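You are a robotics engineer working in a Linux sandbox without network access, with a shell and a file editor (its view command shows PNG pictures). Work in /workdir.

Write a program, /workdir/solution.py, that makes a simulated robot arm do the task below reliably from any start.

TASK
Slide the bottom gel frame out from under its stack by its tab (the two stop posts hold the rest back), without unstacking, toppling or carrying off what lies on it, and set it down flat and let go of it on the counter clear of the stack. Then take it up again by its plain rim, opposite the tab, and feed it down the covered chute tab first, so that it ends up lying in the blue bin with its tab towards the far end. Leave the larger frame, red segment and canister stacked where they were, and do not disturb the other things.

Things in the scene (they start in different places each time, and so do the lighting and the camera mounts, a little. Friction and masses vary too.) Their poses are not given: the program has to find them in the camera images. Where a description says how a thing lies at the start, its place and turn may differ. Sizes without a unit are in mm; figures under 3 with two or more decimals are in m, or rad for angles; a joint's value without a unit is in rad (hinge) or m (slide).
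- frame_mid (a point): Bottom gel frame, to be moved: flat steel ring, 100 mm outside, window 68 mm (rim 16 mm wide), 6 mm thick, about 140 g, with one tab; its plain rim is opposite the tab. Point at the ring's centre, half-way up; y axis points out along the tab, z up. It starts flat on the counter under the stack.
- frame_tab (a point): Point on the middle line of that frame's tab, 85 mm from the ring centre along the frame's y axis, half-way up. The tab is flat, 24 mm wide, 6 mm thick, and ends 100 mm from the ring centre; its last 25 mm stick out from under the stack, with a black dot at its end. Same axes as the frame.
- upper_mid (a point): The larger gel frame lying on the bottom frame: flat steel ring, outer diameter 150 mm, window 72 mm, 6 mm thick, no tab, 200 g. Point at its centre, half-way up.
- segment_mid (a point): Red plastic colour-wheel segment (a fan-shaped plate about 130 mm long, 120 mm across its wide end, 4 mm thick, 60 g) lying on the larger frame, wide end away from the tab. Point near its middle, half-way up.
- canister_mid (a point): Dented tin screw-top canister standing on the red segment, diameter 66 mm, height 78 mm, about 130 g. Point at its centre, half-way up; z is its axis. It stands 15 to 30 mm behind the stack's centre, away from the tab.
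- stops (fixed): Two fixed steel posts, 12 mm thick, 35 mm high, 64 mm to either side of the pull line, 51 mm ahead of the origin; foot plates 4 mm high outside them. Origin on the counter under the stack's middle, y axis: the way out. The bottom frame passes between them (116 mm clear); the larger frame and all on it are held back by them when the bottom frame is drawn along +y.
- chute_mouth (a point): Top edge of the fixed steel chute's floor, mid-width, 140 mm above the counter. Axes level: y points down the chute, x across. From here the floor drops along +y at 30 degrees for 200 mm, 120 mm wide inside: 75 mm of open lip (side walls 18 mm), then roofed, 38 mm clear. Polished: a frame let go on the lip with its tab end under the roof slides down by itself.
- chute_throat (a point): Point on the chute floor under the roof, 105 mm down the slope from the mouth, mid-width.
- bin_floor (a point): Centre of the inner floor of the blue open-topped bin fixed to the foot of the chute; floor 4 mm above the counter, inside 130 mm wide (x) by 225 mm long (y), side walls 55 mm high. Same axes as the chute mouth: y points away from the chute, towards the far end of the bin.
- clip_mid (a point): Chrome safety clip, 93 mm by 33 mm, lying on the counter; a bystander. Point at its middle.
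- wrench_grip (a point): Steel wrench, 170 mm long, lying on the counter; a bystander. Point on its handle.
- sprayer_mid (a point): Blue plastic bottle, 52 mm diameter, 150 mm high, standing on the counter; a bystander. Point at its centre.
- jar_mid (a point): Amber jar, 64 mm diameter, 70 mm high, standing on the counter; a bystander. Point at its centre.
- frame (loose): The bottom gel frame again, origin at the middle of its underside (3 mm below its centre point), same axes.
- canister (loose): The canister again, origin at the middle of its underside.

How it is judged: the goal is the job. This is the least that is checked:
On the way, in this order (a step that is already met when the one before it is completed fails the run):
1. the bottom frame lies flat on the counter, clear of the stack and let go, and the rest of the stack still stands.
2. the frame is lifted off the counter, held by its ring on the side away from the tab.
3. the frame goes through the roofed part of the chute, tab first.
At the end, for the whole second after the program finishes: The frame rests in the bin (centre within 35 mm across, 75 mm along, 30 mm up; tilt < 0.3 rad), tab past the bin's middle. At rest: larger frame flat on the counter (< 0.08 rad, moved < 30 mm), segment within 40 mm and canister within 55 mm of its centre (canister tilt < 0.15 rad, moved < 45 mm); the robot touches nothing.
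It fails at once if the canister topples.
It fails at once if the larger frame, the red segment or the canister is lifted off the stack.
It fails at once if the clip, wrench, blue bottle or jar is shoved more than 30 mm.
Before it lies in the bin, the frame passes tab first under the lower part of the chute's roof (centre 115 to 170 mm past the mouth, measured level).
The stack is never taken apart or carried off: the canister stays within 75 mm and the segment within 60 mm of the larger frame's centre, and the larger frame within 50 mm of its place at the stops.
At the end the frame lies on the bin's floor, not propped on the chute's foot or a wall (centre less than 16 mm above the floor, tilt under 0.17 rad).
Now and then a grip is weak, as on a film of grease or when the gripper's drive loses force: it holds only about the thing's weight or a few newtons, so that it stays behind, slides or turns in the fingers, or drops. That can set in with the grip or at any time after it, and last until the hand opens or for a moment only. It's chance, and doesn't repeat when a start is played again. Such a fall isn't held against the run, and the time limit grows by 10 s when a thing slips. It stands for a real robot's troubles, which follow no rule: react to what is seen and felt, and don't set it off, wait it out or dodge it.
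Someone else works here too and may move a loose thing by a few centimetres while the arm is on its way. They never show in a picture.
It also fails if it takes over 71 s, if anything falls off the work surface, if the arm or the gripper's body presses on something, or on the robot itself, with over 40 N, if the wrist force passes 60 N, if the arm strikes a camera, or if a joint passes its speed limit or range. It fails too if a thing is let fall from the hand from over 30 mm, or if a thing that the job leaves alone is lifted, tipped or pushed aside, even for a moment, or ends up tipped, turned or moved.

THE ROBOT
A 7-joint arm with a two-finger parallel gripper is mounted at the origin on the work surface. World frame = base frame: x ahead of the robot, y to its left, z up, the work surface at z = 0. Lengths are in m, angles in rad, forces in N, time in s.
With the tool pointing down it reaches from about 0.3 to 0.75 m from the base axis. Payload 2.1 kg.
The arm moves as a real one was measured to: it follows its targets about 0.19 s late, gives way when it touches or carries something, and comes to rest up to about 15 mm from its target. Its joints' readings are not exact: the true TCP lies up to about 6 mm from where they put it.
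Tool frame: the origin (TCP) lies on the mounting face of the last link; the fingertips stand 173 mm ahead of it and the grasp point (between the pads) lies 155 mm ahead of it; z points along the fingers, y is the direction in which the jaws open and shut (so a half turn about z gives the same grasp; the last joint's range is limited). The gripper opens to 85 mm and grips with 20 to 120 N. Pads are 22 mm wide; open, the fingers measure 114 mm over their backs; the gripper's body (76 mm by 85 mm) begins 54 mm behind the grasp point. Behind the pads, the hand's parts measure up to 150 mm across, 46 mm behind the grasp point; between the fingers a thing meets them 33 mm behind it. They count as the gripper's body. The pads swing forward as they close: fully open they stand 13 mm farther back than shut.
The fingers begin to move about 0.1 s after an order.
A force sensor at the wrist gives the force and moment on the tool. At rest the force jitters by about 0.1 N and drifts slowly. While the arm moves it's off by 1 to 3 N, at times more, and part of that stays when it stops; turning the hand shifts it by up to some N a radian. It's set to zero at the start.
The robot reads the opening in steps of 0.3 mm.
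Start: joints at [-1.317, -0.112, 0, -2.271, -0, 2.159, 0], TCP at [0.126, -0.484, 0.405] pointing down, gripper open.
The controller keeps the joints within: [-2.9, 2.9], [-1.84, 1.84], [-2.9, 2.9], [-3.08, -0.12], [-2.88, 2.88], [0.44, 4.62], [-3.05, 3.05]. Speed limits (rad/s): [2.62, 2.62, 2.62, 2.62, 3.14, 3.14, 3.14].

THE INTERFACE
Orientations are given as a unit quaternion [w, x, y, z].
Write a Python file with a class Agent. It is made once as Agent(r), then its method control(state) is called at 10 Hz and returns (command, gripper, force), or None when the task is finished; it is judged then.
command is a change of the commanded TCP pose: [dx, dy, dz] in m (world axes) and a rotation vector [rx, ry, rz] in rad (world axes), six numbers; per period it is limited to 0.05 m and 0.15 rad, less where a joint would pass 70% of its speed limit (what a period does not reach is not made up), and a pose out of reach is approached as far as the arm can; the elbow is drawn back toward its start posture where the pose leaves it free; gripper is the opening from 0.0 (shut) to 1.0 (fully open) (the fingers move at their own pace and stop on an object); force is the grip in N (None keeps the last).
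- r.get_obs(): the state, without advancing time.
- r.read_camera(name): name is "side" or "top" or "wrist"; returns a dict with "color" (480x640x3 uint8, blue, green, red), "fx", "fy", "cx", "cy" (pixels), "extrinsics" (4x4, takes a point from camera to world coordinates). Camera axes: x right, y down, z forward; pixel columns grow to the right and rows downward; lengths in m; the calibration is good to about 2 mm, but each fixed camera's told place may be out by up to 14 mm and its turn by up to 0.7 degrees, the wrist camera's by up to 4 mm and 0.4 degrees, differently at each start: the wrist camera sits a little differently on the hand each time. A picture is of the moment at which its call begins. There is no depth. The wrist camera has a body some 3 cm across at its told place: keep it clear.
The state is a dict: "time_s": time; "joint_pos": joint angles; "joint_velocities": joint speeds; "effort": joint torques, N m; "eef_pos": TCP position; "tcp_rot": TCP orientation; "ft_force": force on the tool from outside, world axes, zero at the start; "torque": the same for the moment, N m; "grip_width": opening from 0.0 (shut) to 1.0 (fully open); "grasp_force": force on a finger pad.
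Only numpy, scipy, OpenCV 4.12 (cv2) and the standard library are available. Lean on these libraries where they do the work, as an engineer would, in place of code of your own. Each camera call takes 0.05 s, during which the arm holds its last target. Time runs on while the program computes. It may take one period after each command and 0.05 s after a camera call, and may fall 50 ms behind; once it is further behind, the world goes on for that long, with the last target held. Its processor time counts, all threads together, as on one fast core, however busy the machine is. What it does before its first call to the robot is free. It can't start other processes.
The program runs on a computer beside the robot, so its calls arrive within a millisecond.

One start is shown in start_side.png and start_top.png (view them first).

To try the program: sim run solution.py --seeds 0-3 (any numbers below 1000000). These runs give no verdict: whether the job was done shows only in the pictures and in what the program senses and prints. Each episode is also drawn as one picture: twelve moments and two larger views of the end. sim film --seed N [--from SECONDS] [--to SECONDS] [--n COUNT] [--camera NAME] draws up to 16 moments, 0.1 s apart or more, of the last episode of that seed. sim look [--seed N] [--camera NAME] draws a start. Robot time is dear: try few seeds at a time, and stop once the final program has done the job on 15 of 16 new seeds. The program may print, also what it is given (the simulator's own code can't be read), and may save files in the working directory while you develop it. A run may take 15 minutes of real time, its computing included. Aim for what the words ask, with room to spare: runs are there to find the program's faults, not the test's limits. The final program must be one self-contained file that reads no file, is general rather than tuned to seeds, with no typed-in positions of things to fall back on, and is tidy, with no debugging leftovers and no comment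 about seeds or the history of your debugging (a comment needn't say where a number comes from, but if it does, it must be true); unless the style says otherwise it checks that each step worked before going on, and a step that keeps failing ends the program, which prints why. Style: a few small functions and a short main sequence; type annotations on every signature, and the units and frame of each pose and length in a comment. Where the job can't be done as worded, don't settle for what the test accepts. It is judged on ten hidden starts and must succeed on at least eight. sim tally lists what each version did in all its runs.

View /workdir/start_side.png

View /workdir/start_top.png

```bash
cd /workdir; ls -la; sim --help; sim run --help; sim look --help; sim film --help; nproc; python3 -V
```

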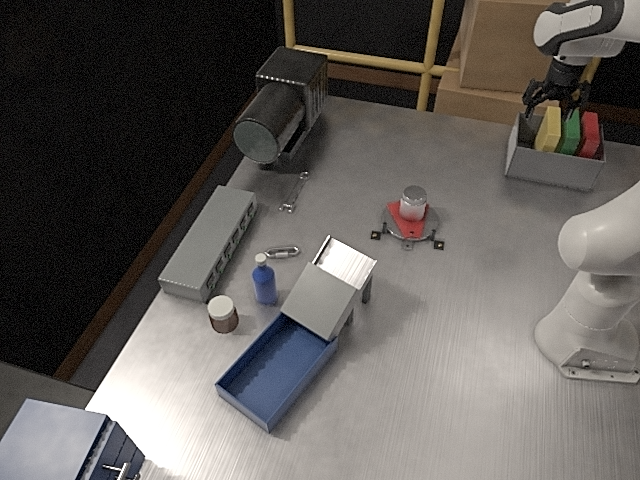

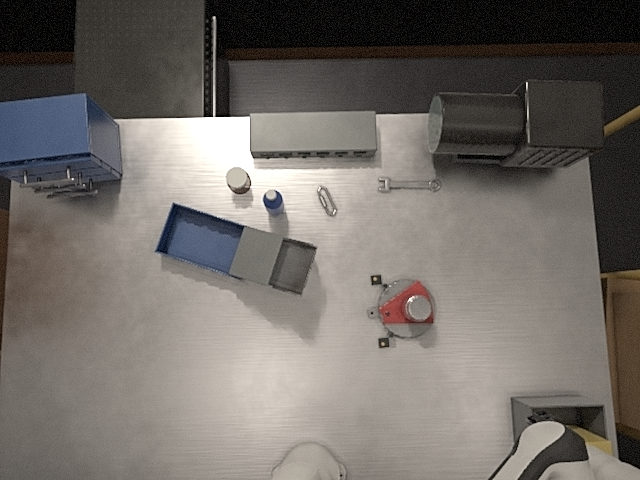

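```text
total 972
drwxr-xr-x  3 agent agent   4096 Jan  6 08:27 .
drwxr-xr-x 23 root  root    4096 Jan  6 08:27 ..
drwxr-xr-x  2 agent agent   4096 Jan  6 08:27 pics
-rw-r--r--  1 agent agent 521096 Jan  1  1970 start_side.png
-rw-r--r--  1 agent agent 456932 Jan  1  1970 start_top.png
usage: sim [-h] {run,look,film,tally} ...

positional arguments:
  {run,look,film,tally}

options:
  -h, --help            show this help message and exit
usage: sim run [-h] [--seeds SEEDS] [--film] program

positional arguments:
  program

options:
  -h, --help     show this help message and exit
  --seeds SEEDS
  --film
usage: sim look [-h] [--seed SEED] [--camera CAMERA]

options:
  -h, --help       show this help message and exit
  --seed SEED
  --camera CAMERA
usage: sim film [-h] [--seed SEED] [--from START] [--to STOP] [--n N]
                [--camera CAMERA]

options:
  -h, --help       show this help message and exit
  --seed SEED
  --from START
  --to STOP
  --n N
  --camera CAMERA
4
Python 3.13.15
```

```bash
cd /workdir; for s in 0 1 2 3; do sim look --seed $s; done; sim look --seed 0 --camera wrist; ls pics; sim tally; python3 -c "import cv2,scipy,numpy;print(cv2.__version__,scipy.__version__,numpy.__version__)"; pip list 2>/dev/null
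```

```text
picture: /workdir/pics/look_1.png
picture: /workdir/pics/look_2.png
picture: /workdir/pics/look_3.png
picture: /workdir/pics/look_4.png
picture: /workdir/pics/look_5.png
look_1.png
look_2.png
look_3.png
look_4.png
look_5.png
no runs yet
4.12.0 1.16.1 2.3.5
```

View /workdir/pics/look_1.png

View /workdir/pics/look_2.png

View /workdir/pics/look_5.png

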